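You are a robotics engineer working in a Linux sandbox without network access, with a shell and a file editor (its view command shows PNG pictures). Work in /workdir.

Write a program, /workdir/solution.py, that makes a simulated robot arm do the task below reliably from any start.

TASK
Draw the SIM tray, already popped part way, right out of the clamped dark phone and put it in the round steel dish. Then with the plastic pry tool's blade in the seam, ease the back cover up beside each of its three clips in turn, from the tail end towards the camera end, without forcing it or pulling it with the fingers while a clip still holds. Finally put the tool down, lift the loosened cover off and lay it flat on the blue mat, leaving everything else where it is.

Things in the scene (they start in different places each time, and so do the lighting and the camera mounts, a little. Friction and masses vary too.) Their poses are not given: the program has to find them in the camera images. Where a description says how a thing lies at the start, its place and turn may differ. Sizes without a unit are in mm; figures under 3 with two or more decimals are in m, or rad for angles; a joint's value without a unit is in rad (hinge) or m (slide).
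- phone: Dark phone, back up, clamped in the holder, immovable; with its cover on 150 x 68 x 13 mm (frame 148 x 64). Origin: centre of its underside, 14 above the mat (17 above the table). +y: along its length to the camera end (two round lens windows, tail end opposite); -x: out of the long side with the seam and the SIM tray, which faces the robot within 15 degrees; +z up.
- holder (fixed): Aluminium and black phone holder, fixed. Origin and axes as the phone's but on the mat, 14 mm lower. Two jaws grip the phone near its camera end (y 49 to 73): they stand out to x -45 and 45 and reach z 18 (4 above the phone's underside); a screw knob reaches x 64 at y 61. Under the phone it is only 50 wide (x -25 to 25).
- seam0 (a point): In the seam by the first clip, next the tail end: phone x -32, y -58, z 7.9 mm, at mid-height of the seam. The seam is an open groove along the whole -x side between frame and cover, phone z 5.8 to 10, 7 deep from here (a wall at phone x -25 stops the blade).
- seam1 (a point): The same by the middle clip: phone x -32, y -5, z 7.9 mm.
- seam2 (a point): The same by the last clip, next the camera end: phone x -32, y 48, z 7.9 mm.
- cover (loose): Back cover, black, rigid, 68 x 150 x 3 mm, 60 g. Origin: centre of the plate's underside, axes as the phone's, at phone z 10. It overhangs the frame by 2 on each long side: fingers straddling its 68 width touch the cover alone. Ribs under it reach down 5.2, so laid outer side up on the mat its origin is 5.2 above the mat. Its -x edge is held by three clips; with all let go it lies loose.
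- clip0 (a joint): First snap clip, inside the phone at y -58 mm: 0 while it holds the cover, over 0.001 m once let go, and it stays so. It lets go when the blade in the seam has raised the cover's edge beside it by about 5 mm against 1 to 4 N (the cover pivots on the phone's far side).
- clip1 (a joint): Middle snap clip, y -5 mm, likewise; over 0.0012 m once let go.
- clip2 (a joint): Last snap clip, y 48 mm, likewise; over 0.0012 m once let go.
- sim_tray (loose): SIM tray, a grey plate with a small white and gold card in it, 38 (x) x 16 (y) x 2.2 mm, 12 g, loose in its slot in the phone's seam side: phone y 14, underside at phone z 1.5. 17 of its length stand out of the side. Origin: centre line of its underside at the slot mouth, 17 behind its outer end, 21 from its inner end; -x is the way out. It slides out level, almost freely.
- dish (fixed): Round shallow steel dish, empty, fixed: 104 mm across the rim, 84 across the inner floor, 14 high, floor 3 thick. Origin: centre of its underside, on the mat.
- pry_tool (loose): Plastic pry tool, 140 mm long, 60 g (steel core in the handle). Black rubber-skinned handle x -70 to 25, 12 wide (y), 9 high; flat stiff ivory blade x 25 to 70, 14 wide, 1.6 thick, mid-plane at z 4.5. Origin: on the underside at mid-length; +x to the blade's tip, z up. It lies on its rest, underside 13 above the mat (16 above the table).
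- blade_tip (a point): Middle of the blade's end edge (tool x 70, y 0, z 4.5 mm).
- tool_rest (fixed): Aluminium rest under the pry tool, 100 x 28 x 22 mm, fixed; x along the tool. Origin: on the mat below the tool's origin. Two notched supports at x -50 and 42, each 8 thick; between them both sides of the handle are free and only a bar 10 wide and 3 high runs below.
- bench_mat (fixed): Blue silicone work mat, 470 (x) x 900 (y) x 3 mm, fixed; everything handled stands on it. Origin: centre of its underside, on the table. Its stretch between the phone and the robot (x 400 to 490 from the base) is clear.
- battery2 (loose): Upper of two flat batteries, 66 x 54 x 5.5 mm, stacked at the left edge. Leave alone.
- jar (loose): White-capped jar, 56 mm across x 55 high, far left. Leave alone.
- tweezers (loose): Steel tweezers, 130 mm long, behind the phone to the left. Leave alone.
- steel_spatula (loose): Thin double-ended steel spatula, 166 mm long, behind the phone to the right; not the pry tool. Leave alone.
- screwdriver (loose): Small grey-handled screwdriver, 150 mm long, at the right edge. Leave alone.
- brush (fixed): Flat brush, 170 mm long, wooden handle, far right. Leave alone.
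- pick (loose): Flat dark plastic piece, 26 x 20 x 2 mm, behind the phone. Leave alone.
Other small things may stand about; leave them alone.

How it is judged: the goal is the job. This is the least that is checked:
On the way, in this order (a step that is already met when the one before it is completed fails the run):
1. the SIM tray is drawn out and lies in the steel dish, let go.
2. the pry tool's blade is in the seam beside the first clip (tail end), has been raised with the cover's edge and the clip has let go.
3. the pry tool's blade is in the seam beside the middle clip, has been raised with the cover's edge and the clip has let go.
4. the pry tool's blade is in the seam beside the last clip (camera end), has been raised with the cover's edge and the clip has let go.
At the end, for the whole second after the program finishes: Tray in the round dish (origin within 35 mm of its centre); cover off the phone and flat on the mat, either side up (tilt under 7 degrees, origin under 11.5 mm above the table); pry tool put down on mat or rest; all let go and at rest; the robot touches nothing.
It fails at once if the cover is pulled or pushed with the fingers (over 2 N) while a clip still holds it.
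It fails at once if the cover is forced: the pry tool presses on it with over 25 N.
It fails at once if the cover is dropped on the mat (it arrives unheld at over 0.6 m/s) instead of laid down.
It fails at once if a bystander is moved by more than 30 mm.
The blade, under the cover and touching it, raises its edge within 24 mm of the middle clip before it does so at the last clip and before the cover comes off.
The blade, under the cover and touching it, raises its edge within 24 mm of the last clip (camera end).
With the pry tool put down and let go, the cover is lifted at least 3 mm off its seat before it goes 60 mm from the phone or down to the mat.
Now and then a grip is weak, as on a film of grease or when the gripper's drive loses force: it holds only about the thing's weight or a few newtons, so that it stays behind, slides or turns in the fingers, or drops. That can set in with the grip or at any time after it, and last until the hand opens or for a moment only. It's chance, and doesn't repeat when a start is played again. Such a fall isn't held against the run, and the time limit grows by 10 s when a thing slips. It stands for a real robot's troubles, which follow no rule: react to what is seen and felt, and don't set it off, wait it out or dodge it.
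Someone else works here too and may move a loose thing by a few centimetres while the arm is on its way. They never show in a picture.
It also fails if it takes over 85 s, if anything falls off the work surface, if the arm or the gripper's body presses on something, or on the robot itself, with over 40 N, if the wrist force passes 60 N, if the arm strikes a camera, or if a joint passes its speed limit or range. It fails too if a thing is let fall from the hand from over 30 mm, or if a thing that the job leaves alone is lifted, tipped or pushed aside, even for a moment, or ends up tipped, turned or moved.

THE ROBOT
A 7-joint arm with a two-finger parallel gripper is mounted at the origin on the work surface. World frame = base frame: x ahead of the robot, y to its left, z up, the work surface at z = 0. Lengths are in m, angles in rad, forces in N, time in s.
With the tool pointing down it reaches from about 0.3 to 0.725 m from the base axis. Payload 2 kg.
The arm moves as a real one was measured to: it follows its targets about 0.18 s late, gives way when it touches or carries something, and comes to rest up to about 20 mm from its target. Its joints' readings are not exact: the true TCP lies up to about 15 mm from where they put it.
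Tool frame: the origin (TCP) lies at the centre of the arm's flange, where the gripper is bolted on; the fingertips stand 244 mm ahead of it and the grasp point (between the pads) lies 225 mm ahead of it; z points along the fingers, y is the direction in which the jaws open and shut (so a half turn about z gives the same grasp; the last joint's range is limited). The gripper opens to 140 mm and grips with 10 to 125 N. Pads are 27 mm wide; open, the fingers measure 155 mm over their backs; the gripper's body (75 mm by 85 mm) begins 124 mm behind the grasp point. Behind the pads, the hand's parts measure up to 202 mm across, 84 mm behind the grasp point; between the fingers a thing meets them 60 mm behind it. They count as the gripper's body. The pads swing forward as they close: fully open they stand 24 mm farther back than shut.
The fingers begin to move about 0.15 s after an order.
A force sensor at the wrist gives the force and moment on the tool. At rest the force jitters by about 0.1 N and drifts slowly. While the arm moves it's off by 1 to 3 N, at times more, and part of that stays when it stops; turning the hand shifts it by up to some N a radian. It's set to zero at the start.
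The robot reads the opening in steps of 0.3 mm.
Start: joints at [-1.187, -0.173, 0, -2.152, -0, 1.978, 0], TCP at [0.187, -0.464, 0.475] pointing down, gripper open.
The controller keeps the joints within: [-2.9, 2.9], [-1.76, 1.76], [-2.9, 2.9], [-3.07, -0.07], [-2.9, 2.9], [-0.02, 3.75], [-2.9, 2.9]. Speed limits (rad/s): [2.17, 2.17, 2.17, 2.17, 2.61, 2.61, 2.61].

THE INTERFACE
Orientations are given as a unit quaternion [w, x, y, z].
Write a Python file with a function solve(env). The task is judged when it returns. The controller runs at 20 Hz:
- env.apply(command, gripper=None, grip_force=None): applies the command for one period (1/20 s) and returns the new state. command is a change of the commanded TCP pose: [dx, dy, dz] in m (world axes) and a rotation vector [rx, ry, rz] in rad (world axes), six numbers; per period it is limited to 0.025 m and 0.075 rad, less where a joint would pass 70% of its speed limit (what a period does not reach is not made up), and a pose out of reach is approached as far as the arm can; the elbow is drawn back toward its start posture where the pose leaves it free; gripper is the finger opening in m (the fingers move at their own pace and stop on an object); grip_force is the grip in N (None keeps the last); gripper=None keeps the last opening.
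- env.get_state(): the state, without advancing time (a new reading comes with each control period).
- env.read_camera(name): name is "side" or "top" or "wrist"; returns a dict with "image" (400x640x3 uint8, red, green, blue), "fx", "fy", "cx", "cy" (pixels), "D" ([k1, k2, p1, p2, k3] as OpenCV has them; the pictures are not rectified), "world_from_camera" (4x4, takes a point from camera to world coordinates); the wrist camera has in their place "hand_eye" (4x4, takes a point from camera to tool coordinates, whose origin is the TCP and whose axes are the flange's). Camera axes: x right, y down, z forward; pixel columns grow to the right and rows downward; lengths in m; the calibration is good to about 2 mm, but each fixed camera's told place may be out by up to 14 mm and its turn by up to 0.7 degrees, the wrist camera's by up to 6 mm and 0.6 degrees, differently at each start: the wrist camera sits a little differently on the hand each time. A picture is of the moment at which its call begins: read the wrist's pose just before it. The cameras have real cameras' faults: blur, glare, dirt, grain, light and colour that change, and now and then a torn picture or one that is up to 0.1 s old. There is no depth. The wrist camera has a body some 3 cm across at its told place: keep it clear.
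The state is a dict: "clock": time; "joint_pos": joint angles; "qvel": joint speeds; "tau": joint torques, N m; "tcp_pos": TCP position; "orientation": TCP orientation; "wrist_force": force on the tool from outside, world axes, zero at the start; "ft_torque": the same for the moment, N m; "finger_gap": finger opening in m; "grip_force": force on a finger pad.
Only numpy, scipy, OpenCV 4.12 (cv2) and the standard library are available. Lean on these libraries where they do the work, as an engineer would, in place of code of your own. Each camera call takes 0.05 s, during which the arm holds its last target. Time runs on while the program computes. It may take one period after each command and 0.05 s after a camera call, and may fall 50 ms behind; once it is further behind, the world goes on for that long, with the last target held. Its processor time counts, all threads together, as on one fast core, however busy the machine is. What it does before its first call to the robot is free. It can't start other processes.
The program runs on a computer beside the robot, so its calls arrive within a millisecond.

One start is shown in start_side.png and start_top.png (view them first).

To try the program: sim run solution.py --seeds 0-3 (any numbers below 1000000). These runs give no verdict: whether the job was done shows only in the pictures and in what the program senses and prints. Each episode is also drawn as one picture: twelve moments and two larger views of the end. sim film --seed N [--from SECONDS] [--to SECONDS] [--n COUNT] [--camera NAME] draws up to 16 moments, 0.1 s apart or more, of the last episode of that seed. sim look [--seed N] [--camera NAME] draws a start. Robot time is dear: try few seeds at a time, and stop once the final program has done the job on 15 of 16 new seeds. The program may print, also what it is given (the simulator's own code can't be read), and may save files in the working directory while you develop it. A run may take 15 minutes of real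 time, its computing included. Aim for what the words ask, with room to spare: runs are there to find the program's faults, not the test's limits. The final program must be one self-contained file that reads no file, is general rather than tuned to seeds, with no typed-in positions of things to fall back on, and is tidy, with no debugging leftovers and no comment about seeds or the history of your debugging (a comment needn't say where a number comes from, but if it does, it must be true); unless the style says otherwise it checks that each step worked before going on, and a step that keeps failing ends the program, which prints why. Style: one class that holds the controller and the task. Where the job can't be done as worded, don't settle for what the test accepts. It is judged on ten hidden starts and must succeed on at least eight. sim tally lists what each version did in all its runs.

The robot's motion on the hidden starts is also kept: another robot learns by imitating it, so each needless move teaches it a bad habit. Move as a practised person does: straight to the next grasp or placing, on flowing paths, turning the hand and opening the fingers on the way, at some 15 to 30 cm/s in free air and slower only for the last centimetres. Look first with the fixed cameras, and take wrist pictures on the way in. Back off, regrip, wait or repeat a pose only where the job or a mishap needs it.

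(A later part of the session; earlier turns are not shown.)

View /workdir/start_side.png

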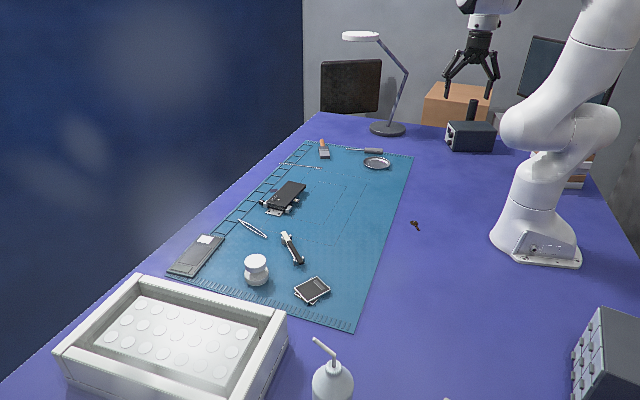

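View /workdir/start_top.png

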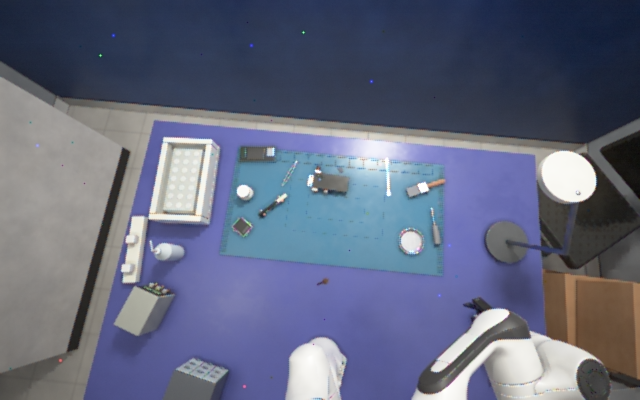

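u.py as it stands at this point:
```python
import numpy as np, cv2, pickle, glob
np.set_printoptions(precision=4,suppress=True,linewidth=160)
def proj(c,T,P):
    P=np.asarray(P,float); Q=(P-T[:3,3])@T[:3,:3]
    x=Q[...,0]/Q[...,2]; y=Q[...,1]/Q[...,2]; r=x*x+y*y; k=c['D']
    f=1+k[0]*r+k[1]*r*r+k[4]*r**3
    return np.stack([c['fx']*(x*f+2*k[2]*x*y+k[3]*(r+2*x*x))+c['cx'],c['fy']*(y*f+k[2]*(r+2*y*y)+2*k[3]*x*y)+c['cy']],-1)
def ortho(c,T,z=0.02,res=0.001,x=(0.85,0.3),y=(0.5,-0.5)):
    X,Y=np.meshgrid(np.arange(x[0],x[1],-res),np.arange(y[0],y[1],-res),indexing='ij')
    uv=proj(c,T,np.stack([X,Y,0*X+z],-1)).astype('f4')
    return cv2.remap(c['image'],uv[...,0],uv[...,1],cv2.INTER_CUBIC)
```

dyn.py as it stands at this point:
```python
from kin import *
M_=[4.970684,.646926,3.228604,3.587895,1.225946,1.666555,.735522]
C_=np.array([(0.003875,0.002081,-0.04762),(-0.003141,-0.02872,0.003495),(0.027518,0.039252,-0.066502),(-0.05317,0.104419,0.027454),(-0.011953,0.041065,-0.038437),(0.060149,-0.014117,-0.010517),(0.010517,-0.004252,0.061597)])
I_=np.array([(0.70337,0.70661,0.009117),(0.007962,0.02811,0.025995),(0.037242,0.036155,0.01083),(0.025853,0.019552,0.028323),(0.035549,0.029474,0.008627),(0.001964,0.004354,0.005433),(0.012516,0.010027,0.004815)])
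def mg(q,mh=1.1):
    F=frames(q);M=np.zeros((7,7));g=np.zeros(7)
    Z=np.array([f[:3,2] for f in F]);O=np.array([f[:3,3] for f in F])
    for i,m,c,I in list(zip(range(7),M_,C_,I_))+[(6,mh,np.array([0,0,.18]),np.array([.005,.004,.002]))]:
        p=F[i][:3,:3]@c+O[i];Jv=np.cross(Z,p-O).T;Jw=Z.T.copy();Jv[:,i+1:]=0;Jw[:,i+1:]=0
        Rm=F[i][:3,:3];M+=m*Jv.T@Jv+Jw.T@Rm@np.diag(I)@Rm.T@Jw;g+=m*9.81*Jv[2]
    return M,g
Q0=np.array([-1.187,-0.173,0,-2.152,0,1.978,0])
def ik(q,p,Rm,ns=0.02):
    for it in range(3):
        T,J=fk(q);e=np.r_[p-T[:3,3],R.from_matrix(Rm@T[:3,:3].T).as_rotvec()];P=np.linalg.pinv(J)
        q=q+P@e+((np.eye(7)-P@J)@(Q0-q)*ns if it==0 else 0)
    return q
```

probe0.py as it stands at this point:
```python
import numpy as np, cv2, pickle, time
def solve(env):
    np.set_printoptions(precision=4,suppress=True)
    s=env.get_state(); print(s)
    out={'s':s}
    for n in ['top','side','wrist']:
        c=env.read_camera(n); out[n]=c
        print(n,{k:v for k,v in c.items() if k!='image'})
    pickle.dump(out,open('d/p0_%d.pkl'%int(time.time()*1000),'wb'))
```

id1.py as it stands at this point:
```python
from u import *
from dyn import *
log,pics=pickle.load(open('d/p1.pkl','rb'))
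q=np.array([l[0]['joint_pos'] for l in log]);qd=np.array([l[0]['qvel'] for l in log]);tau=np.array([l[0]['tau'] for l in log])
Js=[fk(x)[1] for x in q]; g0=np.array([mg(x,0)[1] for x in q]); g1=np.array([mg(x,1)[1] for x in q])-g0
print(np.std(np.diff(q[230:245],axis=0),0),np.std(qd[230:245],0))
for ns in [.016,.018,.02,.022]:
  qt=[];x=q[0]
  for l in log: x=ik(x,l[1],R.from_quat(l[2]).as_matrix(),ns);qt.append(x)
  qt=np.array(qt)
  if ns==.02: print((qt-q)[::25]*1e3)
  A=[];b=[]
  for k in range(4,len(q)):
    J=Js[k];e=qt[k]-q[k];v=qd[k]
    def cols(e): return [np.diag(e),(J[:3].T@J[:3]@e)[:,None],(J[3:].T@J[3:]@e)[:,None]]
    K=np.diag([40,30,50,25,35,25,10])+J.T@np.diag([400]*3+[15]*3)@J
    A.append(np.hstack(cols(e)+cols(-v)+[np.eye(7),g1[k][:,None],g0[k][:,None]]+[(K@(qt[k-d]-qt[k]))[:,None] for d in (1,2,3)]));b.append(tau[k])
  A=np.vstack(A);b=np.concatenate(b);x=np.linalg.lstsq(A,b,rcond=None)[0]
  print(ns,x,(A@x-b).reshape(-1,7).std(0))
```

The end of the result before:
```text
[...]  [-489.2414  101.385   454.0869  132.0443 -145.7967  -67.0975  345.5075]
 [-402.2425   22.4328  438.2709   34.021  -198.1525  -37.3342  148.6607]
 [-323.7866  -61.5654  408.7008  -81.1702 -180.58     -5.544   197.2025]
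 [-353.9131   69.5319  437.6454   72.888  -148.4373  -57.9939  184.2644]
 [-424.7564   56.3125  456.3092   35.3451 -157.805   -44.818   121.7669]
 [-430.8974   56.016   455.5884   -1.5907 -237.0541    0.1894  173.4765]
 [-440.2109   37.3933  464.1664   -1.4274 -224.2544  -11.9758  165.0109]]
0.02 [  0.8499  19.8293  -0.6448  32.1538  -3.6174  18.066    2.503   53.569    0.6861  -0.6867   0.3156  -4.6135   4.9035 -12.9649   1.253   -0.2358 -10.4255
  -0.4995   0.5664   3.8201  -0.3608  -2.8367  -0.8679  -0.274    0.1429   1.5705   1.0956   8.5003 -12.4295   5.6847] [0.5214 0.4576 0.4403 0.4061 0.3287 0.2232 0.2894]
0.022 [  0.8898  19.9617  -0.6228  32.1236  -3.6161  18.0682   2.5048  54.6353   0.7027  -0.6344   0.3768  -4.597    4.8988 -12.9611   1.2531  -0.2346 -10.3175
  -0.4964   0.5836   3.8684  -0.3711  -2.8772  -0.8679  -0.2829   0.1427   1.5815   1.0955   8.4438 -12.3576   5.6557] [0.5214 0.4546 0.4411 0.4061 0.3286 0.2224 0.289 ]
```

```bash
cd /workdir; sed -i 's/@(Q0-q)\*ns/@((Q0-q)*np.eye(7)[2])*ns/' dyn.py; sed -i 's/\[.016,.018,.02,.022\]/[.03,.035,.04,.045,.05]/; s/ns==.02:/ns==.04:/' id1.py; python3 id1.py
```

```text
[0. 0. 0. 0. 0. 0. 0.] [0.0013 0.0014 0.0016 0.0013 0.0014 0.0013 0.0015]
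0.03 [  3.5902  27.5083  -3.3615  22.0319  33.439   28.3238   8.7425 399.8868   8.5359  -2.7484   4.4488  -7.1523   4.6174   0.5528   3.0692   0.8586  42.3707
   0.7988   0.1757  -1.1836  -0.6545   1.1738  -0.0561   0.3936   0.1132   0.6219   1.0516  -3.7057   3.5147  -0.743 ] [0.4347 0.102  0.4139 0.1283 0.1669 0.0498 0.1335]
0.035 [ 36.4764  28.859   31.0137  23.7915  34.8521  27.5636   8.7147 369.552    8.7128   2.0607   4.6744  -1.4163   4.8648   1.5126   2.9505   0.8487  37.4697
   0.833   -0.1548  -0.8047  -0.3827   0.8468  -0.0229   0.3117   0.1111   0.7413   1.0443  -2.5985   2.5476  -0.462 ] [0.2898 0.0908 0.3534 0.1123 0.1305 0.0519 0.1403]
[[   0.0623   -0.1141    0.0588   -0.0704    0.0098   -0.0497   -0.0354]
 [  83.6006   16.9582   59.8441  -17.7825   26.0383   53.1717  -45.5106]
 [  39.9961   19.0341  -41.4269   22.4308  -21.6747   -1.9701   -8.7292]
 [  41.657    26.8677  -35.9351  -25.9127  -29.4388   57.4467   30.458 ]
 [  35.616    -3.3969  -33.2879   -4.2529  -25.9333   11.3269   34.0715]
 [  33.3665   -1.1145  -31.3668   -3.0549  -24.6816   11.9528   33.4655]
 [  29.4765   -1.1285  -27.4186   -3.0527  -24.3259   11.9321   33.2089]
 [  26.4999   10.6931  -24.0772   12.2162  -24.599     6.6737   33.8878]
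 [  23.4343   11.4026  -21.4862   13.1379  -24.2969    5.7879   33.1439]
 [  21.8292   -1.1345  -20.0179   -3.0542  -23.9004    9.4484   30.6261]
 [  20.5017   -7.6712  -18.7439   -1.5038  -23.8042    1.3633   30.5543]
 [  19.5437  -12.1176  -17.8931   -0.3989  -23.7767   -4.1935   30.5346]
 [  18.9958   -1.1341  -17.1988   -3.057   -23.8145    9.4503   30.5642]
 [  19.3451   -1.5775  -16.0172   -3.6284  -23.8155    9.5779   32.2555]
 [  16.7587   -3.8043  -13.8458   -6.4835  -23.8273   10.2063   33.5733]
 [  12.6457   -1.2928  -14.964    -3.2594  -23.411     9.4969   23.5867]
 [  11.4888   -1.1183  -12.1679   -3.0198  -23.0381    9.4294   22.6597]
 [ -18.0245   30.9814    9.3816   61.208   -16.911   -44.0597 -290.1648]
 [ -10.6236   12.4657    7.2533   28.2343  -16.9015  -24.8744  -46.7458]
 [ -11.4191   84.4653  -41.4995  130.5752   22.1144  -61.9302  230.7273]
 [ -18.2529   11.9827   17.6121   32.8028    0.3552  -32.9524   21.0294]
 [  47.2159  -76.5889   16.0726  -82.572   -33.3719   -0.5176   98.6458]
 [  57.1688   31.8725    5.5035   70.4708  -25.8958  -48.9718  100.3516]
 [  31.5295   11.749   -29.9646   32.1373   -3.5318  -32.7565   17.7061]
 [  24.0685    3.3887  -22.8268   -8.0404   -1.5986   22.5987   16.245 ]
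 [  18.2665  -10.8873  -17.3776   -7.3287   10.0239    8.4714    8.4336]]
0.04 [ 35.9584  32.4973  39.568   23.5321  34.0589  28.2681   8.8642 360.5127   8.0417   4.1895   5.9237   5.0247   5.2448   1.64     2.7501   0.9022  28.7991
   0.5825  -0.323   -0.5288  -0.1567   0.5462  -0.0237   0.1978   0.1131   0.9295   1.0188  -1.2349   0.9247   0.187 ] [0.1716 0.0735 0.1951 0.0945 0.1211 0.0539 0.1352]
0.045 [ 24.579   32.8723  25.215   22.9825  32.1259  28.5305   8.5678 369.3452   8.2707   3.1281   6.1311   3.7751   5.2745   1.1812   2.6909   0.8528  27.8517
   0.5817  -0.2537  -0.6178  -0.2669   0.6103  -0.0469   0.2045   0.1165   0.9207   1.0167  -1.4145   0.9268   0.2546] [0.2179 0.082  0.2228 0.0985 0.1335 0.053  0.1342]
0.05 [ 18.0549  32.8426  17.9139  22.5955  29.8361  28.7051   8.3893 376.1659   8.3617   2.2971   6.1413   2.7469   5.2339   0.4481   2.6855   0.8163  28.1073
   0.5779  -0.1909  -0.6963  -0.3439   0.6779  -0.0779   0.2204   0.1181   0.8954   1.0183  -1.6746   1.1033   0.2295] [0.256  0.0882 0.2519 0.101  0.1549 0.0524 0.136 ]
```

```bash
cd /workdir; which gcc cc g++; cat > id2.py <<'E'
from u import *
from dyn import *
from scipy.optimize import least_squares
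log,pics=pickle.load(open('d/p1.pkl','rb'))
# insert the held steps of camera calls
L=[];t=0
for l in log:
    while l[0]['clock']-t>0.075: L.append((None,)+L[-1][1:] if L else (None,)+l[1:]);t+=.05
    L.append(l);t=l[0]['clock']
ok=np.array([l[0] is not None for l in L]); q=np.array([l[0]['joint_pos'] for l in L if l[0] is not None])
qf=np.array([np.interp(np.arange(len(L)),np.where(ok)[0],q[:,j]) for j in range(7)]).T
Js=[fk(x)[1] for x in qf];Ms=[mg(x)[0] for x in qf]
def targets(ns):
    qt=[];x=q[0]
    for l in L:
        if l[0] is not None: x=ik(x,l[1],R.from_quat(l[2]).as_matrix(),ns)
        qt.append(x)
    return np.array(qt)
Qa,Qb=targets(.04),targets(.042)
def sim(P):
    n=len(P);f=P[:,:7];b=P[:,7:14];arm=P[:,14:21];dv=P[:,21:28];delay=P[:,28];kx,kr,dx,dr,w=P[:,29:34].T
    x=np.tile(q[0],(n,1));v=np.zeros((n,7));out=[];h=.01;ar=np.arange(n);I=np.eye(7)
    QT=Qa[None]+w[:,None,None]*(Qb-Qa)[None]
    for k in range(len(L)):
        J=Js[k];A=J[:3].T@J[:3];B=J[3:].T@J[3:]
        K=np.diag([40,30,50,25,35,25,10])+kx[:,None,None]*A+kr[:,None,None]*B
        D=dv[:,:,None]*I+dx[:,None,None]*A+dr[:,None,None]*B
        M=Ms[k]+arm[:,:,None]*I;H=M+h*D
        for i in range(5):
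            u=np.clip(k-1+(i+.5)/5-delay/.05+.5,0,len(L)-1.001);i0=u.astype(int);a=(u-i0)[:,None]
            qt=QT[ar,i0]*(1-a)+QT[ar,i0+1]*a
            r=np.einsum('nij,nj->ni',M,v)+h*(np.einsum('nij,nj->ni',K,qt-x)+b)
            for it in range(4):
                for j in range(7):
                    z=r[:,j]-(H[:,j]*v).sum(1)+H[:,j,j]*v[:,j]
                    v[:,j]=np.sign(z)*np.maximum(abs(z)-h*f[:,j],0)/H[:,j,j]
            x=x+h*v
        out.append(x)
    return np.array(out).transpose(1,0,2)[:,ok]
p0=np.r_[.5,1,.5,1.3,.85,.55,.5, np.zeros(7), [.1]*7, 4,6,5,5,3,2,1, .02,400,8,37,2,.5]
sc=np.r_[[.1]*14,[.05]*7,[.5]*7,.01,30,1,4,.5,.3]
p=p0.copy()
for it in range(8):
    S=sim(np.vstack([p,p+np.diag(sc*.1)]));r=(S[0]-q).ravel();Jm=((S[1:]-S[0]).reshape(len(p),-1)/.1).T
    print((S[0]-q).std(0)*1e3)
    p=p-sc*np.linalg.solve(Jm.T@Jm+1e-5*np.eye(len(p)),Jm.T@r+1e-5*(p-p0)/sc*.3)
print(p[:28].reshape(4,7),p[28:])
np.save('d/par.npy',p)
E
time python3 id2.py
```

```text
[10.705   6.5489 10.6054  8.1953  3.7007  5.8018 16.0219]
[3.0871 1.6248 3.4582 1.0914 2.4615 1.6215 6.7565]
[nan nan nan nan nan nan nan]
which: no gcc in (/usr/local/sbin:/usr/local/bin:/usr/sbin:/usr/bin:/sbin:/bin)
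which: no cc in (/usr/local/sbin:/usr/local/bin:/usr/sbin:/usr/bin:/sbin:/bin)
which: no g++ in (/usr/local/sbin:/usr/local/bin:/usr/sbin:/usr/bin:/sbin:/bin)
/workdir/id2.py:36: RuntimeWarning: overflow encountered in divide
  v[:,j]=np.sign(z)*np.maximum(abs(z)-h*f[:,j],0)/H[:,j,j]
numpy/_core/_methods.py:51: RuntimeWarning: invalid value encountered in reduce
  return umr_sum(a, axis, dtype, out, keepdims, initial, where)
/workdir/id2.py:46: RuntimeWarning: overflow encountered in matmul
  p=p-sc*np.linalg.solve(Jm.T@Jm+1e-5*np.eye(len(p)),Jm.T@r+1e-5*(p-p0)/sc*.3)
/workdir/id2.py:46: RuntimeWarning: invalid value encountered in matmul
  p=p-sc*np.linalg.solve(Jm.T@Jm+1e-5*np.eye(len(p)),Jm.T@r+1e-5*(p-p0)/sc*.3)
/workdir/id2.py:30: RuntimeWarning: invalid value encountered in cast
  u=np.clip(k-1+(i+.5)/5-delay/.05+.5,0,len(L)-1.001);i0=u.astype(int);a=(u-i0)[:,None]
Traceback (most recent call last):
  File "/workdir/id2.py", line 44, in <module>
    S=sim(np.vstack([p,p+np.diag(sc*.1)]));r=(S[0]-q).ravel();Jm=((S[1:]-S[0]).reshape(len(p),-1)/.1).T
  File "/workdir/id2.py", line 31, in sim
    qt=QT[ar,i0]*(1-a)+QT[ar,i0+1]*a
       ~~^^^^^^^
IndexError: index -9223372036854775808 is out of bounds for axis 1 with size 656

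real	0m5.523s
user	0m5.769s
sys	0m0.141s
```

```bash
cd /workdir; python3 - <<'E'
s=open('id2.py').read()
s=s.replace("range(8)","range(14)").replace("p=p-sc*np.linalg.solve(Jm.T@Jm+1e-5*np.eye(len(p)),Jm.T@r+1e-5*(p-p0)/sc*.3)","p=p-sc*np.clip(np.linalg.solve(Jm.T@Jm+3e-4*np.eye(len(p)),Jm.T@r+2e-5*(p-p0)/sc),-1,1);p[14:28]=np.maximum(p[14:28],.02)")
open('id2.py','w').write(s)
E
python3 id2.py
```

```text
[10.705   6.5489 10.6054  8.1953  3.7007  5.8018 16.0219]
[ 7.5421  4.4083  7.4654  5.513   2.6735  4.1491 12.0644]
[ 5.4131  2.9651  5.6224  3.5175  2.5816  2.9406 10.7619]
[3.6984 2.1063 4.2267 2.1767 3.1664 2.1445 6.5605]
[3.2019 1.7669 3.6389 1.4986 2.9048 1.7136 4.6708]
[3.1579 1.7156 3.5877 1.4115 2.8418 1.6625 4.4565]
[3.1267 1.6756 3.5753 1.3751 2.794  1.6869 4.4207]
[3.109  1.6486 3.5654 1.3306 2.7696 1.7068 4.3874]
[3.0984 1.5809 3.5585 1.2842 2.7528 1.7254 4.3581]
[3.0947 1.5393 3.5498 1.2547 2.736  1.736  4.3372]
[3.0928 1.5111 3.5418 1.2327 2.7234 1.7472 4.3245]
[3.0937 1.4927 3.5335 1.2172 2.7106 1.753  4.3194]
[3.0958 1.4805 3.525  1.2069 2.6989 1.7551 4.3179]
[3.0976 1.4725 3.5181 1.1997 2.6896 1.757  4.318 ]
[[ 0.8154  1.111   0.4615  0.8484  0.8555  0.4911  0.5416]
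 [-0.0637  0.8052  0.3178 -0.4959  0.004   0.1614  0.1625]
 [ 0.2346  0.1508  0.0295  0.1333  0.1692  0.1754  0.02  ]
 [ 5.3274  6.0387  8.4639  6.1574  1.8982  2.9834  1.5684]] [  0.0602 269.478    6.7021  33.9296   0.8361  -0.6983]
```

```bash
cd /workdir; python3 -c "
from u import *
log,pics=pickle.load(open('d/p1.pkl','rb'))
P={p[0]:p[2]['image'] for p in pics}
def z(n,x,y,w=260,h=170): return cv2.resize(P[n][y:y+h,x:x+w],None,fx=3,fy=3,interpolation=cv2.INTER_CUBIC)
cv2.imwrite('m.png',np.vstack([np.hstack([z('mid',150,190),z('shut',150,190)]),np.hstack([z('dish',370,20),z('turned',170,140)]),np.hstack([z('tool low',160,110),z('tool low',160,200)]),np.hstack([z('start',30,200),z('start',330,200)])])[...,::-1])"
```

View /workdir/m.png

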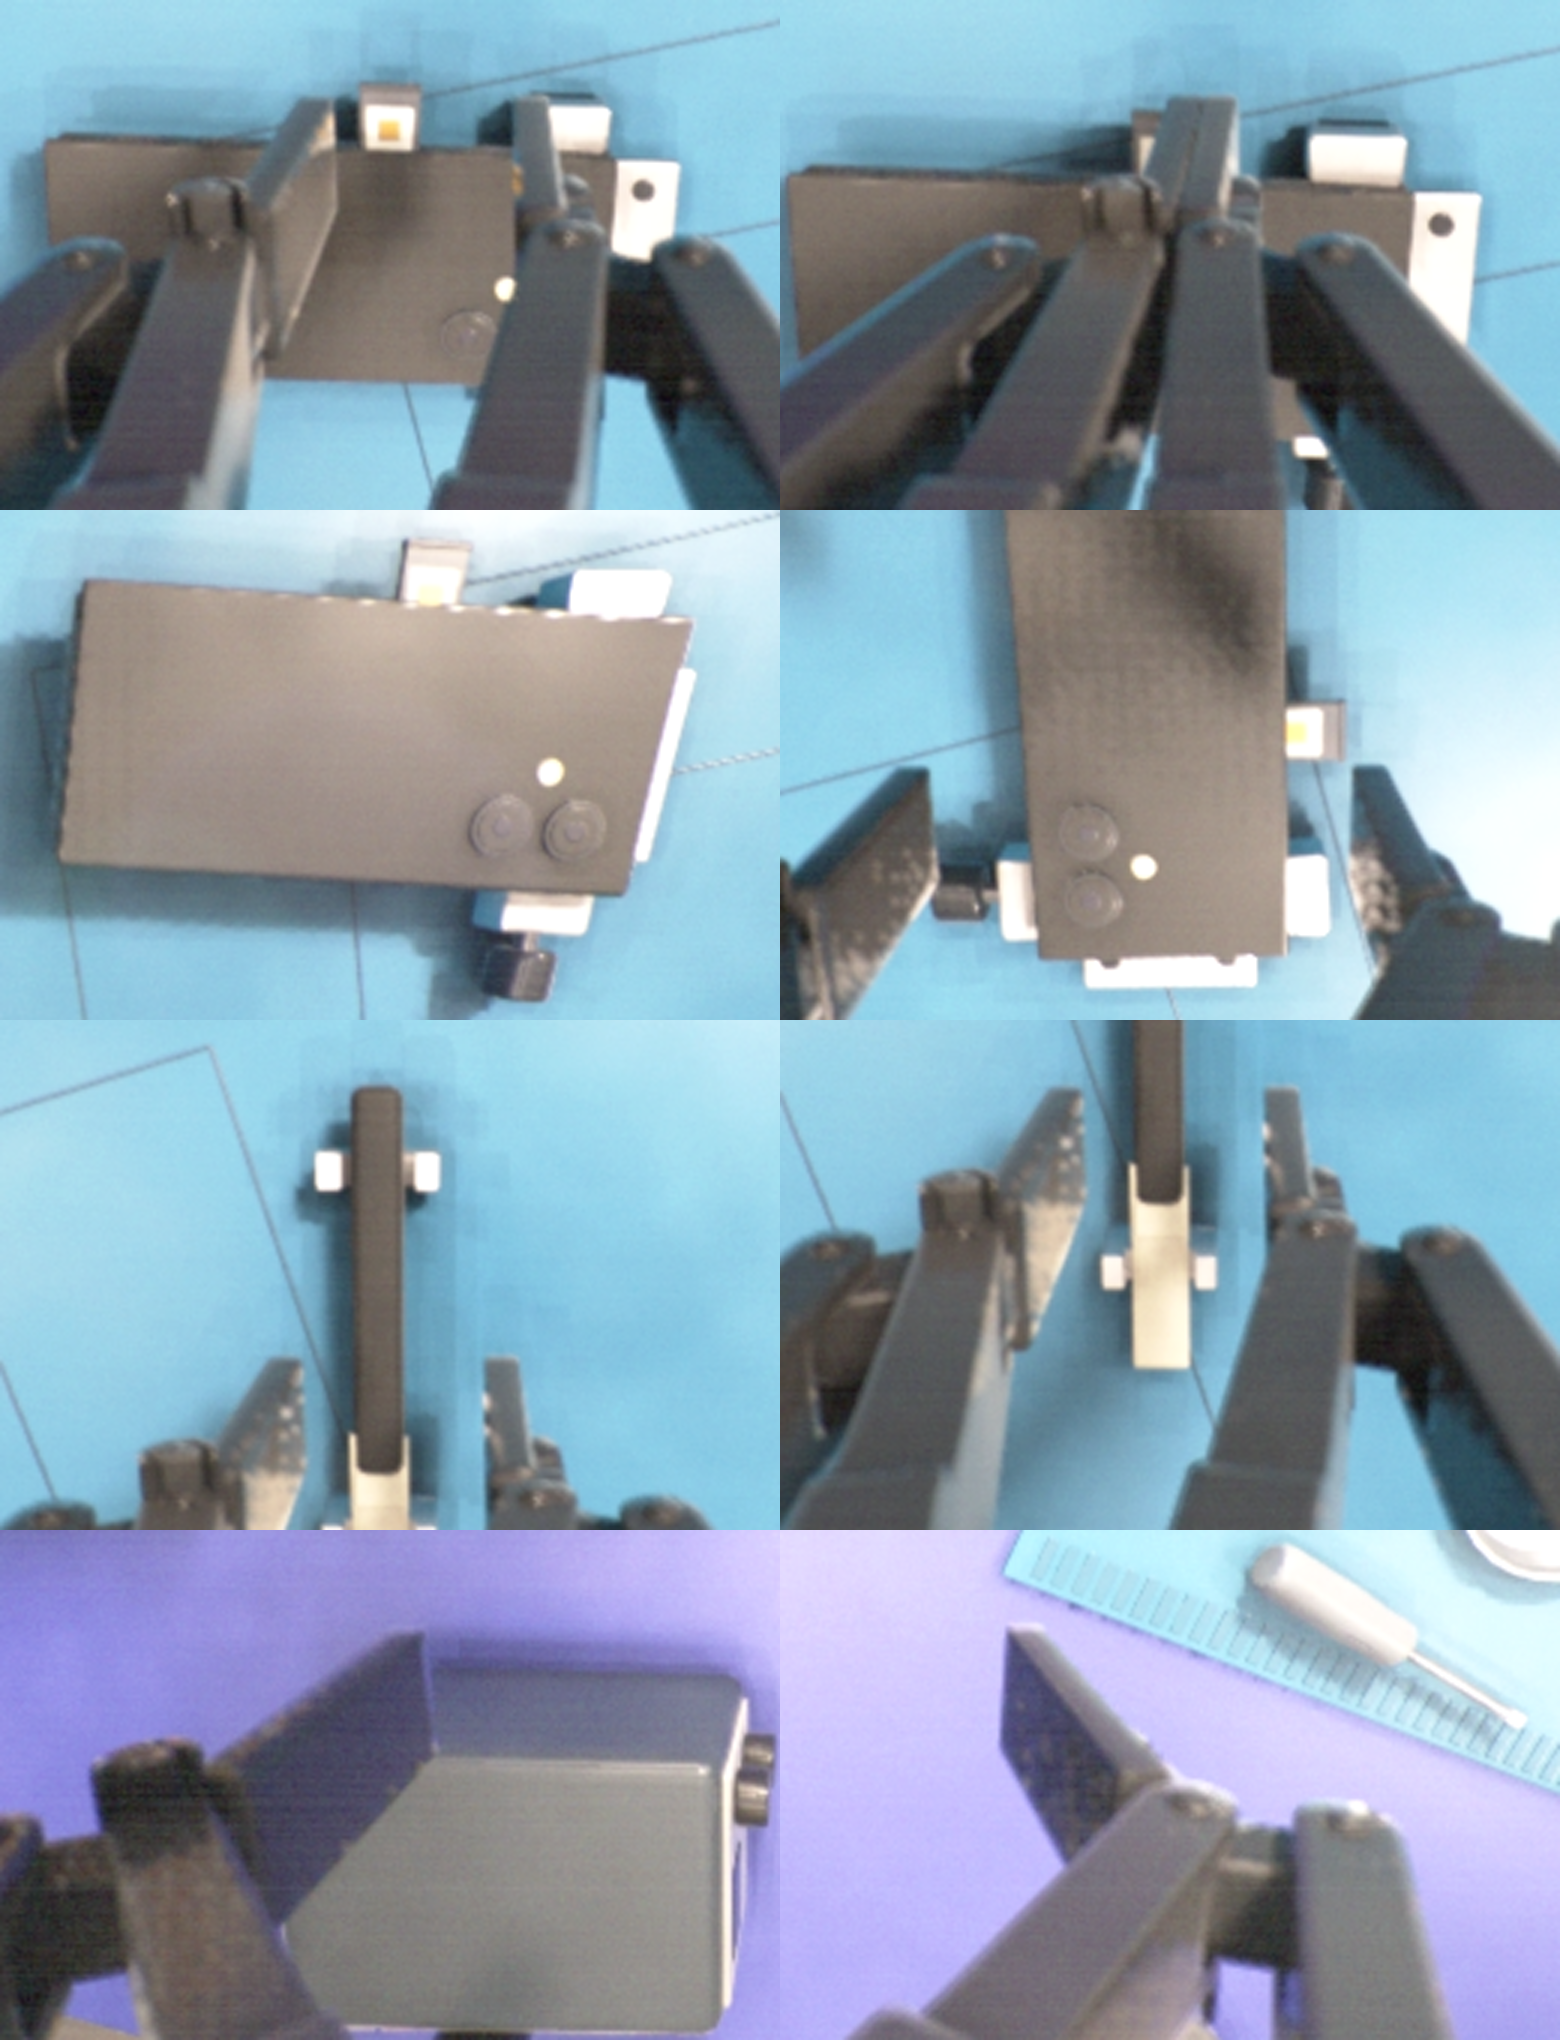

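```bash
cd /workdir; rm d/p0_*; cat > probe0.py <<'E'
import numpy as np, pickle, time
def solve(env):
    out={'s':env.get_state(),'w':[]}
    for n in ['top','side','top']:
        out.setdefault(n,[]).append(env.read_camera(n))
    for g in [.14,.09,.04]:
        for i in range(0 if g==.14 else 9): env.apply(np.zeros(6),gripper=g)
        s=env.get_state(); out['w'].append((s,env.read_camera('wrist')))
    pickle.dump(out,open('d/p0_%d.pkl'%int(time.time()*1000),'wb'))
E
for s in 0 1 2 3 4 5 6 7 8 9 10 11 12 13; do sim run probe0.py --seeds $s >/dev/null; mv d/p0_1* d/f_$s.pkl; done; python3 -c "
from u import *
ims=[];w=[]
for i in range(14):
  d=pickle.load(open('d/f_%d.pkl'%i,'rb'))
  ims.append(np.hstack([ortho(d[n][0],d[n][0]['world_from_camera'],res=.0025) for n in ['top','side']]))
  c=d['w'][0][1];print(c['hand_eye'][:3].ravel(),c['fx'],[x[0]['finger_gap'] for x in d['w']])
  w.append(d['w'][1][1]['image'][150:,80:520])
cv2.imwrite('m.png',np.vstack([np.hstack(ims[i:i+2]) for i in range(0,14,2)])[...,::-1])
cv2.imwrite('m2.png',np.vstack([np.hstack(w[i:i+3]) for i in range(0,12,3)])[...,::-1])"
```

View /workdir/m.png

View /workdir/m2.png

```text
[-0.0004  0.9731  0.2306 -0.0781 -1.     -0.0001 -0.001  -0.0201 -0.001  -0.2306  0.9731  0.0212] 350.02222222222224 [0.14005800000000002, 0.090117, 0.039897]
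[-0.0004  0.9731  0.2306 -0.0781 -1.     -0.0001 -0.001  -0.0201 -0.001  -0.2306  0.9731  0.0212] 350.02222222222224 [0.14005800000000002, 0.090117, 0.039897]
[-0.0004  0.9731  0.2306 -0.0781 -1.     -0.0001 -0.001  -0.02   -0.001  -0.2306  0.9731  0.0212] 350.02222222222224 [0.14005800000000002, 0.090117, 0.039897]
[-0.0004  0.9731  0.2306 -0.0781 -1.     -0.0001 -0.001  -0.0201 -0.001  -0.2306  0.9731  0.0212] 350.02222222222224 [0.14005800000000002, 0.090117, 0.039897]
[-0.0004  0.9731  0.2306 -0.0781 -1.     -0.0001 -0.001  -0.0201 -0.001  -0.2306  0.9731  0.0212] 350.02222222222224 [0.14005800000000002, 0.090117, 0.039897]
[-0.0004  0.9731  0.2306 -0.0781 -1.     -0.0001 -0.001  -0.0201 -0.001  -0.2306  0.9731  0.0212] 350.02222222222224 [0.14005800000000002, 0.090117, 0.039897]
[-0.0004  0.9731  0.2306 -0.0781 -1.     -0.0001 -0.001  -0.0201 -0.001  -0.2306  0.9731  0.0212] 350.02222222222224 [0.14005800000000002, 0.090117, 0.039897]
[-0.0004  0.9731  0.2306 -0.0781 -1.     -0.0001 -0.001  -0.0201 -0.001  -0.2306  0.9731  0.0212] 350.02222222222224 [0.14005800000000002, 0.090117, 0.039897]
[-0.0004  0.9731  0.2306 -0.0781 -1.     -0.0001 -0.001  -0.02   -0.001  -0.2306  0.9731  0.0212] 350.02222222222224 [0.14005800000000002, 0.090117, 0.039897]
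[-0.0004  0.9731  0.2306 -0.078  -1.     -0.0001 -0.001  -0.0201 -0.001  -0.2306  0.9731  0.0212] 350.02222222222224 [0.14005800000000002, 0.090117, 0.039897]
[-0.0004  0.9731  0.2306 -0.0781 -1.     -0.0001 -0.001  -0.0201 -0.001  -0.2306  0.9731  0.0212] 350.02222222222224 [0.14005800000000002, 0.090117, 0.039897]
[-0.0004  0.9731  0.2306 -0.0781 -1.     -0.0001 -0.001  -0.02   -0.001  -0.2306  0.9731  0.0212] 350.02222222222224 [0.14005800000000002, 0.090117, 0.039897]
[-0.0004  0.9731  0.2306 -0.0781 -1.     -0.0001 -0.001  -0.0201 -0.001  -0.2306  0.9731  0.0212] 350.02222222222224 [0.14005800000000002, 0.090117, 0.039897]
[-0.0004  0.9731  0.2306 -0.078  -1.     -0.0001 -0.001  -0.0201 -0.001  -0.2306  0.9731  0.0212] 350.02222222222224 [0.14005800000000002, 0.090117, 0.039897]
```

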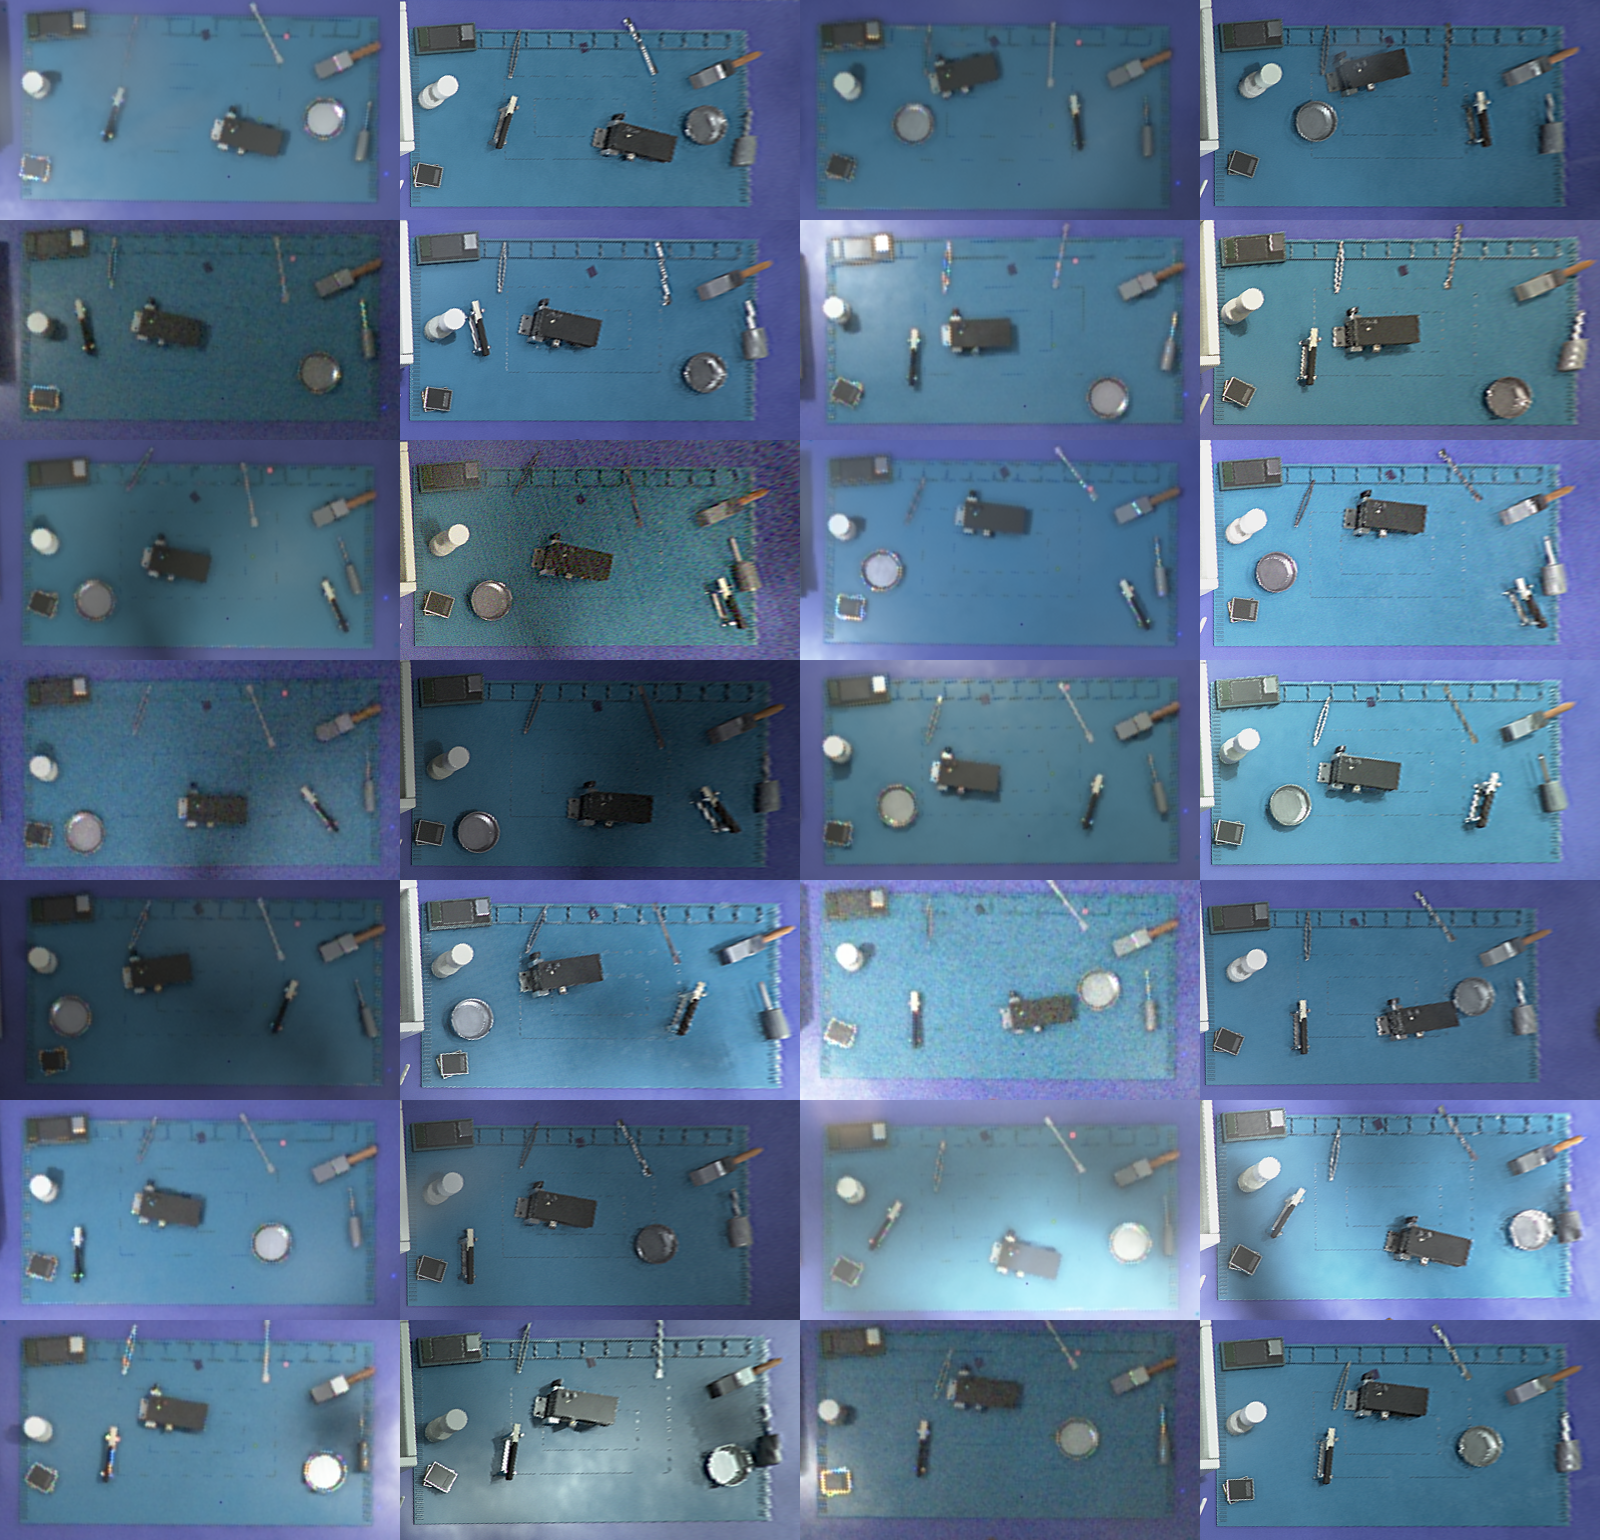

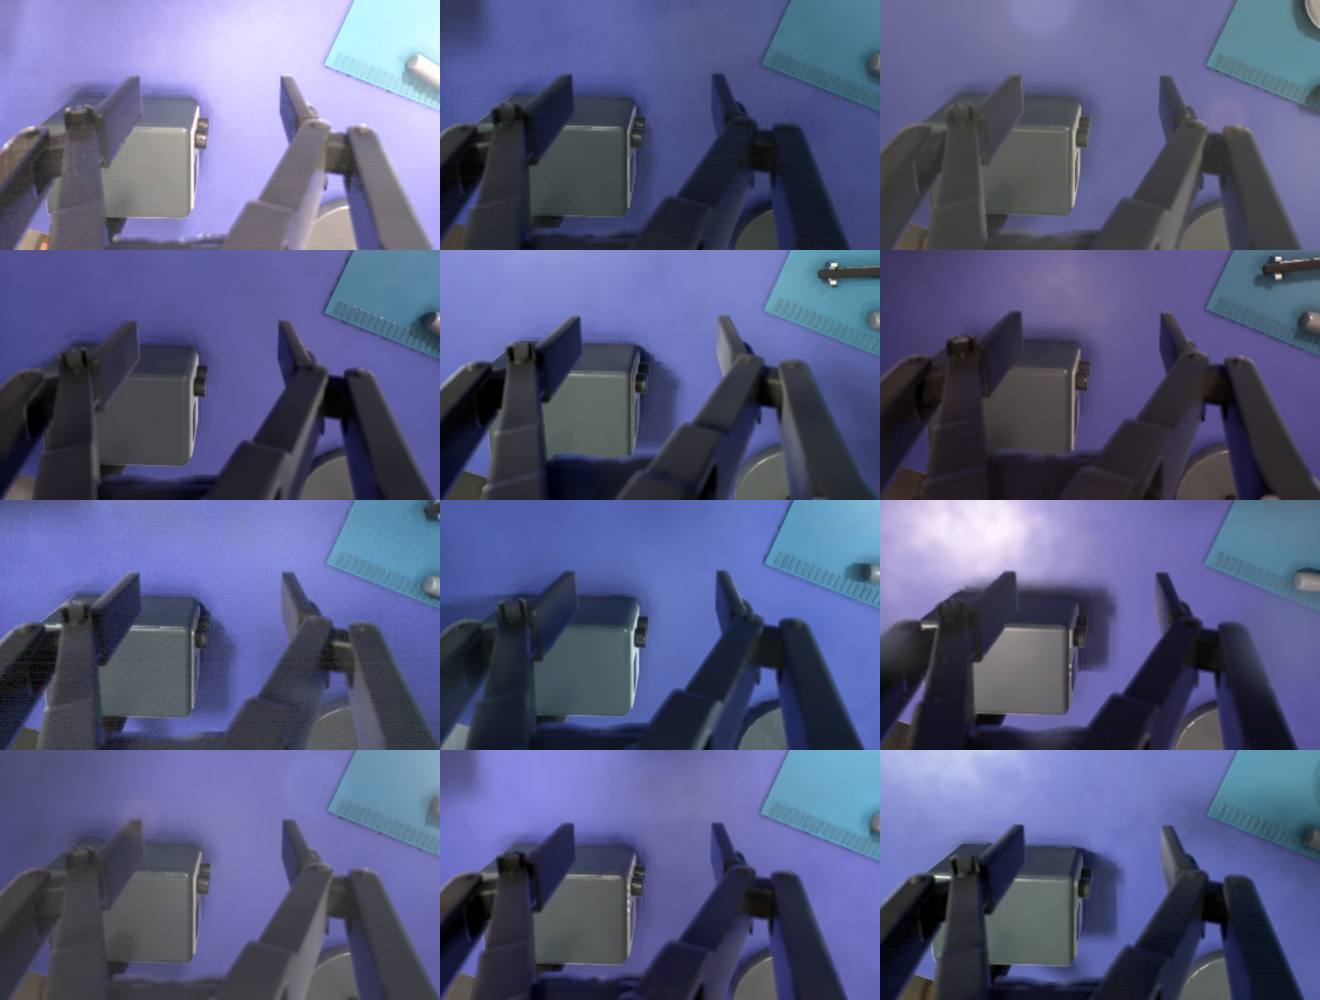

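```bash
cd /workdir; cat > tune.py <<'E'
from dyn import *
np.set_printoptions(precision=3,suppress=True,linewidth=170)
par=np.load('d/par.npy');rng=np.random.default_rng(0)
q0=np.array([0.05,.12,0.02,-2.35,0,2.47,0.1]);T,J=fk(q0);M0=mg(q0)[0];P=np.linalg.pinv(J)
A=J[:3].T@J[:3];B=J[3:].T@J[3:];KQ=np.diag([40,30,50,25,35,25,10])
Kc=KQ+350*A+7.5*B;Ki_=np.linalg.inv(Kc)
r=np.array([.07,0,-.24]);Jt=J[:3]+np.cross(J[3:].T,r).T
def mj(u):u=np.clip(u,0,1);return u**3*(10-15*u+6*u*u)
ST=[(0,1.2,[.03,.15,-.03]),(.8,.8,[0,0,-.04]),(2,.8,[.003,0,0.0]),(3,1,[.012,0,0]),(4.3,1.2,[0,0,.008]),(5.7,.5,[0,0,-.007]),(6.1,1,[0,.053,0]),(7.3,1.2,[0,0,.008]),(8.7,.4,[0,0,-.002]),(9.5,.4,[-.002,.002,0])]
def ref(t):return P[:,:3]@sum(np.array(d)*mj((t-a)/b) for a,b,d in ST)
F0=np.array([.7,1.1,.5,.95,.85,.5,.52]);B0=np.array([0,.6,.1,-.4,0,.1,.1])
def run(C,nrep=12,show=False):
    rng=np.random.default_rng(1);m=len(C);n=m*nrep;C=np.repeat(C,nrep,0);t_=lambda a:np.tile(a,(m,)+(1,)*(a.ndim-1))
    f=t_(F0*rng.uniform(.75,1.3,(nrep,7)));b=t_(F0*rng.normal(0,.25,(nrep,7)));kx=t_(rng.uniform(270,400,nrep));dl=t_(rng.uniform(.045,.075,nrep))
    K=KQ+kx[:,None,None]*A+7*B;D=np.diag(par[21:28])+34*A+1*B;M=M0+np.diag(par[14:21]);h=.01;H=M+h*D
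    kp,ki,fc,e0,tau,lead,dz,ka,isat,kd=[c[:,None] for c in C.T]
    x=np.zeros((n,7));v=x.copy();I=x.copy();Fa=F0*fc+x;hist=[x.copy()]*3;E=[];ar=np.arange(n);S=x.copy();U=[]
    for k in range(215):
        t=k*.05;e=(ref(t)-x)@(P@J).T;vd=(ref(t+.15)-ref(t+.05))/.1;ve=(ref(t+.025)-ref(t-.025))/.05-v-rng.normal(0,.0014,7)
        w=vd*tau+e
        S=np.clip(w/e0,-1,1)
        ec=np.clip(np.sign(e)*np.maximum(abs(e)-dz,0),-isat,isat)
        tq=ec@Kc
        I+=ki*.05*ec*np.diag(Kc);Fa=np.clip(Fa+ka*.05*ec*np.diag(Kc)*S,.5*F0,1.4*F0)
        rl=ref(t+.1)+(ref(t+.2)-ref(t+.1))*(lead-.1)/.1
        qt=(rl+kp*e+kd*ve+(I+Fa*S)@Ki_)@(P@J).T
        hist=hist[1:]+[qt];Hs=np.array(hist);U.append((qt-rl)@Jt.T)
        for i in range(5):
            u=np.clip(1+(i+.5)/5-dl/.05+.5,0,1.999);i0=u.astype(int);a=(u-i0)[:,None];qq=Hs[i0,ar]*(1-a)+Hs[i0+1,ar]*a
            rr=v@M+h*(np.einsum('nij,nj->ni',K,qq-x)+b)
            for it in range(3):
                for j in range(7):
                    z=rr[:,j]-v@H[j]+H[j,j]*v[:,j];v[:,j]=np.sign(z)*np.maximum(abs(z)-h*f[:,j],0)/H[j,j]
            x=x+h*v
        E.append((x-ref(t+.05))@Jt.T)
    E=np.array(E)*1e3;U=np.array(U)*1e3
    if show:
        for k in range(0,215,4):print('%.2f'%(k*.05),np.sqrt((E[k]**2).mean(0)),E[k,0],U[k,0])
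    w=np.array([.5,.3,1.5]);c=np.sqrt((E[36:]**2*w).sum(2).mean(0))+.03*np.sqrt((E[:36]**2).sum(2).mean(0))+.05*np.sqrt((np.diff(U[36:],axis=0)**2).sum(2).mean(0))
    return c.reshape(m,nrep).mean(1)
if __name__=='__main__':
    mu=np.log([.5,2,.8,.001,.3,.18,.0002,2,.004,.02]);sd=np.array([.6,.6,.2,.6,.6,.15,.6,.8,.6,.8])
    for g in range(12):
        C=mu+sd*rng.normal(size=(60,10));c=run(np.exp(C));el=C[np.argsort(c)[:10]];mu=el.mean(0);sd=.7*sd+.3*el.std(0)
        print(np.sort(c)[:3],np.exp(mu)*[1,1,1,1e3,1,1,1e3,1,1e3,1])
    run(np.exp(mu)[None],show=True)
E
time python3 tune.py
```

```text
[1.045 1.081 1.108] [0.405 1.299 0.786 1.145 0.305 0.195 0.236 1.476 3.476 0.029]
[0.792 0.902 0.941] [0.555 1.335 0.679 1.185 0.29  0.192 0.205 1.22  3.255 0.077]
[0.823 0.857 0.922] [0.577 1.065 0.713 1.41  0.396 0.203 0.19  0.957 3.428 0.097]
[0.753 0.763 0.776] [0.87  1.22  0.738 1.313 0.369 0.224 0.163 0.809 4.293 0.11 ]
[0.683 0.687 0.696] [1.357 1.173 0.767 1.265 0.331 0.215 0.156 0.712 5.049 0.119]
[0.651 0.661 0.664] [1.498 1.145 0.728 1.29  0.387 0.229 0.14  0.899 4.955 0.136]
[0.648 0.666 0.673] [1.324 1.285 0.823 1.451 0.486 0.226 0.128 0.792 5.851 0.148]
[0.651 0.659 0.674] [1.554 1.456 0.834 1.522 0.502 0.224 0.115 0.657 5.834 0.142]
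[0.649 0.652 0.663] [1.527 1.456 0.791 1.314 0.48  0.225 0.108 0.727 6.864 0.153]
[0.638 0.643 0.643] [1.628 1.443 0.805 1.32  0.55  0.224 0.115 0.658 6.964 0.151]
[0.632 0.644 0.648] [1.575 1.479 0.821 1.346 0.58  0.228 0.11  0.685 8.685 0.151]
[0.633 0.636 0.641] [ 1.556  1.561  0.847  1.262  0.583  0.225  0.092  0.656 10.043  0.155]
0.00 [0.021 0.097 0.02 ] [-0.021 -0.088  0.02 ] [ 7.94  -0.589 -1.802]
0.20 [1.465 1.323 1.145] [-1.122  1.448  0.539] [10.332 -3.412 -3.624]
0.40 [1.385 1.946 1.099] [-0.968  3.077  0.341] [10.465 -5.782 -3.589]
0.60 [0.973 2.953 0.398] [-0.571  4.169 -0.379] [10.302 -8.622 -2.867]
0.80 [0.59  2.26  1.147] [-0.452  2.586 -1.279] [10.448 -5.733 -0.975]
1.00 [0.42  1.38  0.489] [-0.338  0.813 -0.645] [ 2.444 -4.944 -4.406]
1.20 [0.587 0.577 0.833] [-0.028 -0.148 -1.111] [ 1.245 -5.136 -2.406]
1.40 [0.335 0.409 1.489] [-0.094 -0.2   -1.215] [ 1.023 -4.269 -1.61 ]
1.60 [0.28  0.418 1.115] [-0.033 -0.198 -0.844] [-2.36  -3.759  5.029]
1.80 [0.385 0.39  0.527] [ 0.089 -0.212 -0.68 ] [-3.692 -4.049  5.07 ]
2.00 [0.284 0.379 0.42 ] [ 0.197 -0.207 -0.413] [ 3.6   -3.29   2.355]
2.20 [0.502 0.338 0.351] [-0.272 -0.202 -0.362] [ 3.361 -3.443 -1.125]
2.40 [0.266 0.34  0.386] [-0.265 -0.113  0.653] [ 3.8   -3.663 -2.746]
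2.60 [0.348 0.42  0.314] [-0.109 -0.02   0.664] [ 4.095 -4.042 -2.817]
2.80 [0.229 0.4   0.194] [ 0.144 -0.02   0.271] [ 1.297 -3.911 -1.943]
3.00 [0.22  0.396 0.206] [ 0.18  -0.019  0.311] [ 4.027 -4.151 -3.05 ]
3.20 [0.285 0.214 0.378] [ 0.164 -0.078  0.444] [ 4.215 -4.723 -3.446]
3.40 [0.231 0.179 0.412] [ 0.387 -0.136  0.568] [ 3.627 -3.345 -3.97 ]
3.60 [0.213 0.122 0.166] [ 0.327 -0.099  0.265] [ 4.231 -2.459 -3.084]
3.80 [0.36  0.259 0.207] [ 0.295  0.102 -0.024] [ 4.138 -2.388 -2.585]
4.00 [0.224 0.274 0.196] [0.399 0.134 0.083] [-4.38  -3.169  1.342]
4.20 [0.308 0.263 0.341] [0.399 0.134 0.083] [-5.171 -3.169  1.105]
4.40 [0.216 0.27  0.264] [ 0.274  0.125 -0.103] [-3.997 -2.861  4.513]
4.60 [0.219 0.256 0.331] [ 0.362  0.124 -0.44 ] [-0.834 -1.95   6.317]
4.80 [0.226 0.22  0.217] [ 0.199  0.086 -0.3  ] [-0.732 -1.252  6.471]
5.00 [0.181 0.203 0.226] [0.153 0.05  0.012] [-1.05  -1.064  5.798]
5.20 [0.146 0.185 0.201] [0.199 0.033 0.044] [-2.628 -1.237  5.785]
5.40 [0.114 0.18  0.138] [-0.002  0.012 -0.115] [-1.298 -1.613  2.051]
5.60 [0.114 0.18  0.134] [-0.002  0.012 -0.12 ] [ 1.112 -1.548 -0.339]
5.80 [0.414 0.165 0.349] [-0.444 -0.013  0.258] [ 0.92  -3.261 -4.713]
6.00 [0.454 0.185 0.33 ] [-0.511 -0.007  0.064] [ 0.599 -3.66  -4.477]
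6.20 [0.267 0.94  1.041] [-0.131 -0.818 -0.594] [ 3.271 -1.615 -2.025]
6.40 [0.367 0.844 0.091] [-0.203  0.198  0.081] [ 3.862 -5.021 -3.202]
6.60 [0.157 0.428 0.255] [-0.052  0.689  0.336] [ 3.143 -5.265 -3.888]
6.80 [0.122 0.414 0.098] [0.104 0.398 0.14 ] [ 3.304 -5.032 -3.276]
7.00 [0.22  0.508 0.13 ] [ 0.094 -0.459  0.142] [ 0.533 -1.922 -0.238]
7.20 [0.211 0.441 0.13 ] [ 0.092 -0.516  0.142] [ 0.499 -2.287 -0.159]
7.40 [0.122 0.446 0.083] [-0.012 -0.523 -0.034] [-0.956 -2.142  5.812]
7.60 [0.167 0.449 0.226] [ 0.32  -0.505 -0.278] [-1.573 -1.644  6.347]
7.80 [0.122 0.472 0.094] [ 0.221 -0.541 -0.066] [-0.918 -0.287  6.49 ]
8.00 [0.089 0.489 0.155] [ 0.096 -0.58   0.061] [-1.165 -0.622  6.163]
8.20 [0.165 0.5   0.172] [ 0.139 -0.596  0.065] [-2.519 -0.971  5.72 ]
8.40 [0.097 0.51  0.081] [ 0.041 -0.608 -0.101] [-1.167 -0.574  1.671]
8.60 [0.097 0.51  0.08 ] [ 0.041 -0.608 -0.107] [ 0.085 -0.243  0.268]
8.80 [0.157 0.504 0.235] [-0.177 -0.62   0.102] [ 0.151 -1.022 -4.955]
9.00 [0.327 0.497 0.209] [-0.161 -0.6   -0.144] [ 3.377 -0.166 -1.818]
9.20 [0.255 0.479 0.361] [-0.156 -0.598 -0.231] [-0.256 -0.238  2.259]
9.40 [0.242 0.475 0.35 ] [-0.156 -0.598 -0.231] [-2.469 -1.09   3.754]
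9.60 [0.264 0.497 0.237] [-0.021 -0.392 -0.292] [-3.832 -2.149  5.531]
9.80 [0.316 0.536 0.132] [-0.146 -0.466 -0.194] [-4.063 -0.539  5.415]
10.00 [0.323 0.33  0.065] [-0.294 -0.243 -0.027] [ 3.253 -0.921  0.2  ]
10.20 [0.308 0.33  0.075] [-0.294 -0.243 -0.027] [ 3.504 -1.166  0.177]
10.40 [0.306 0.33  0.074] [-0.294 -0.243 -0.027] [ 3.073 -1.255 -0.189]
10.60 [0.305 0.33  0.074] [-0.294 -0.243 -0.027] [ 3.687 -1.06   0.221]

real	0m11.495s
user	0m11.918s
sys	0m0.144s
```

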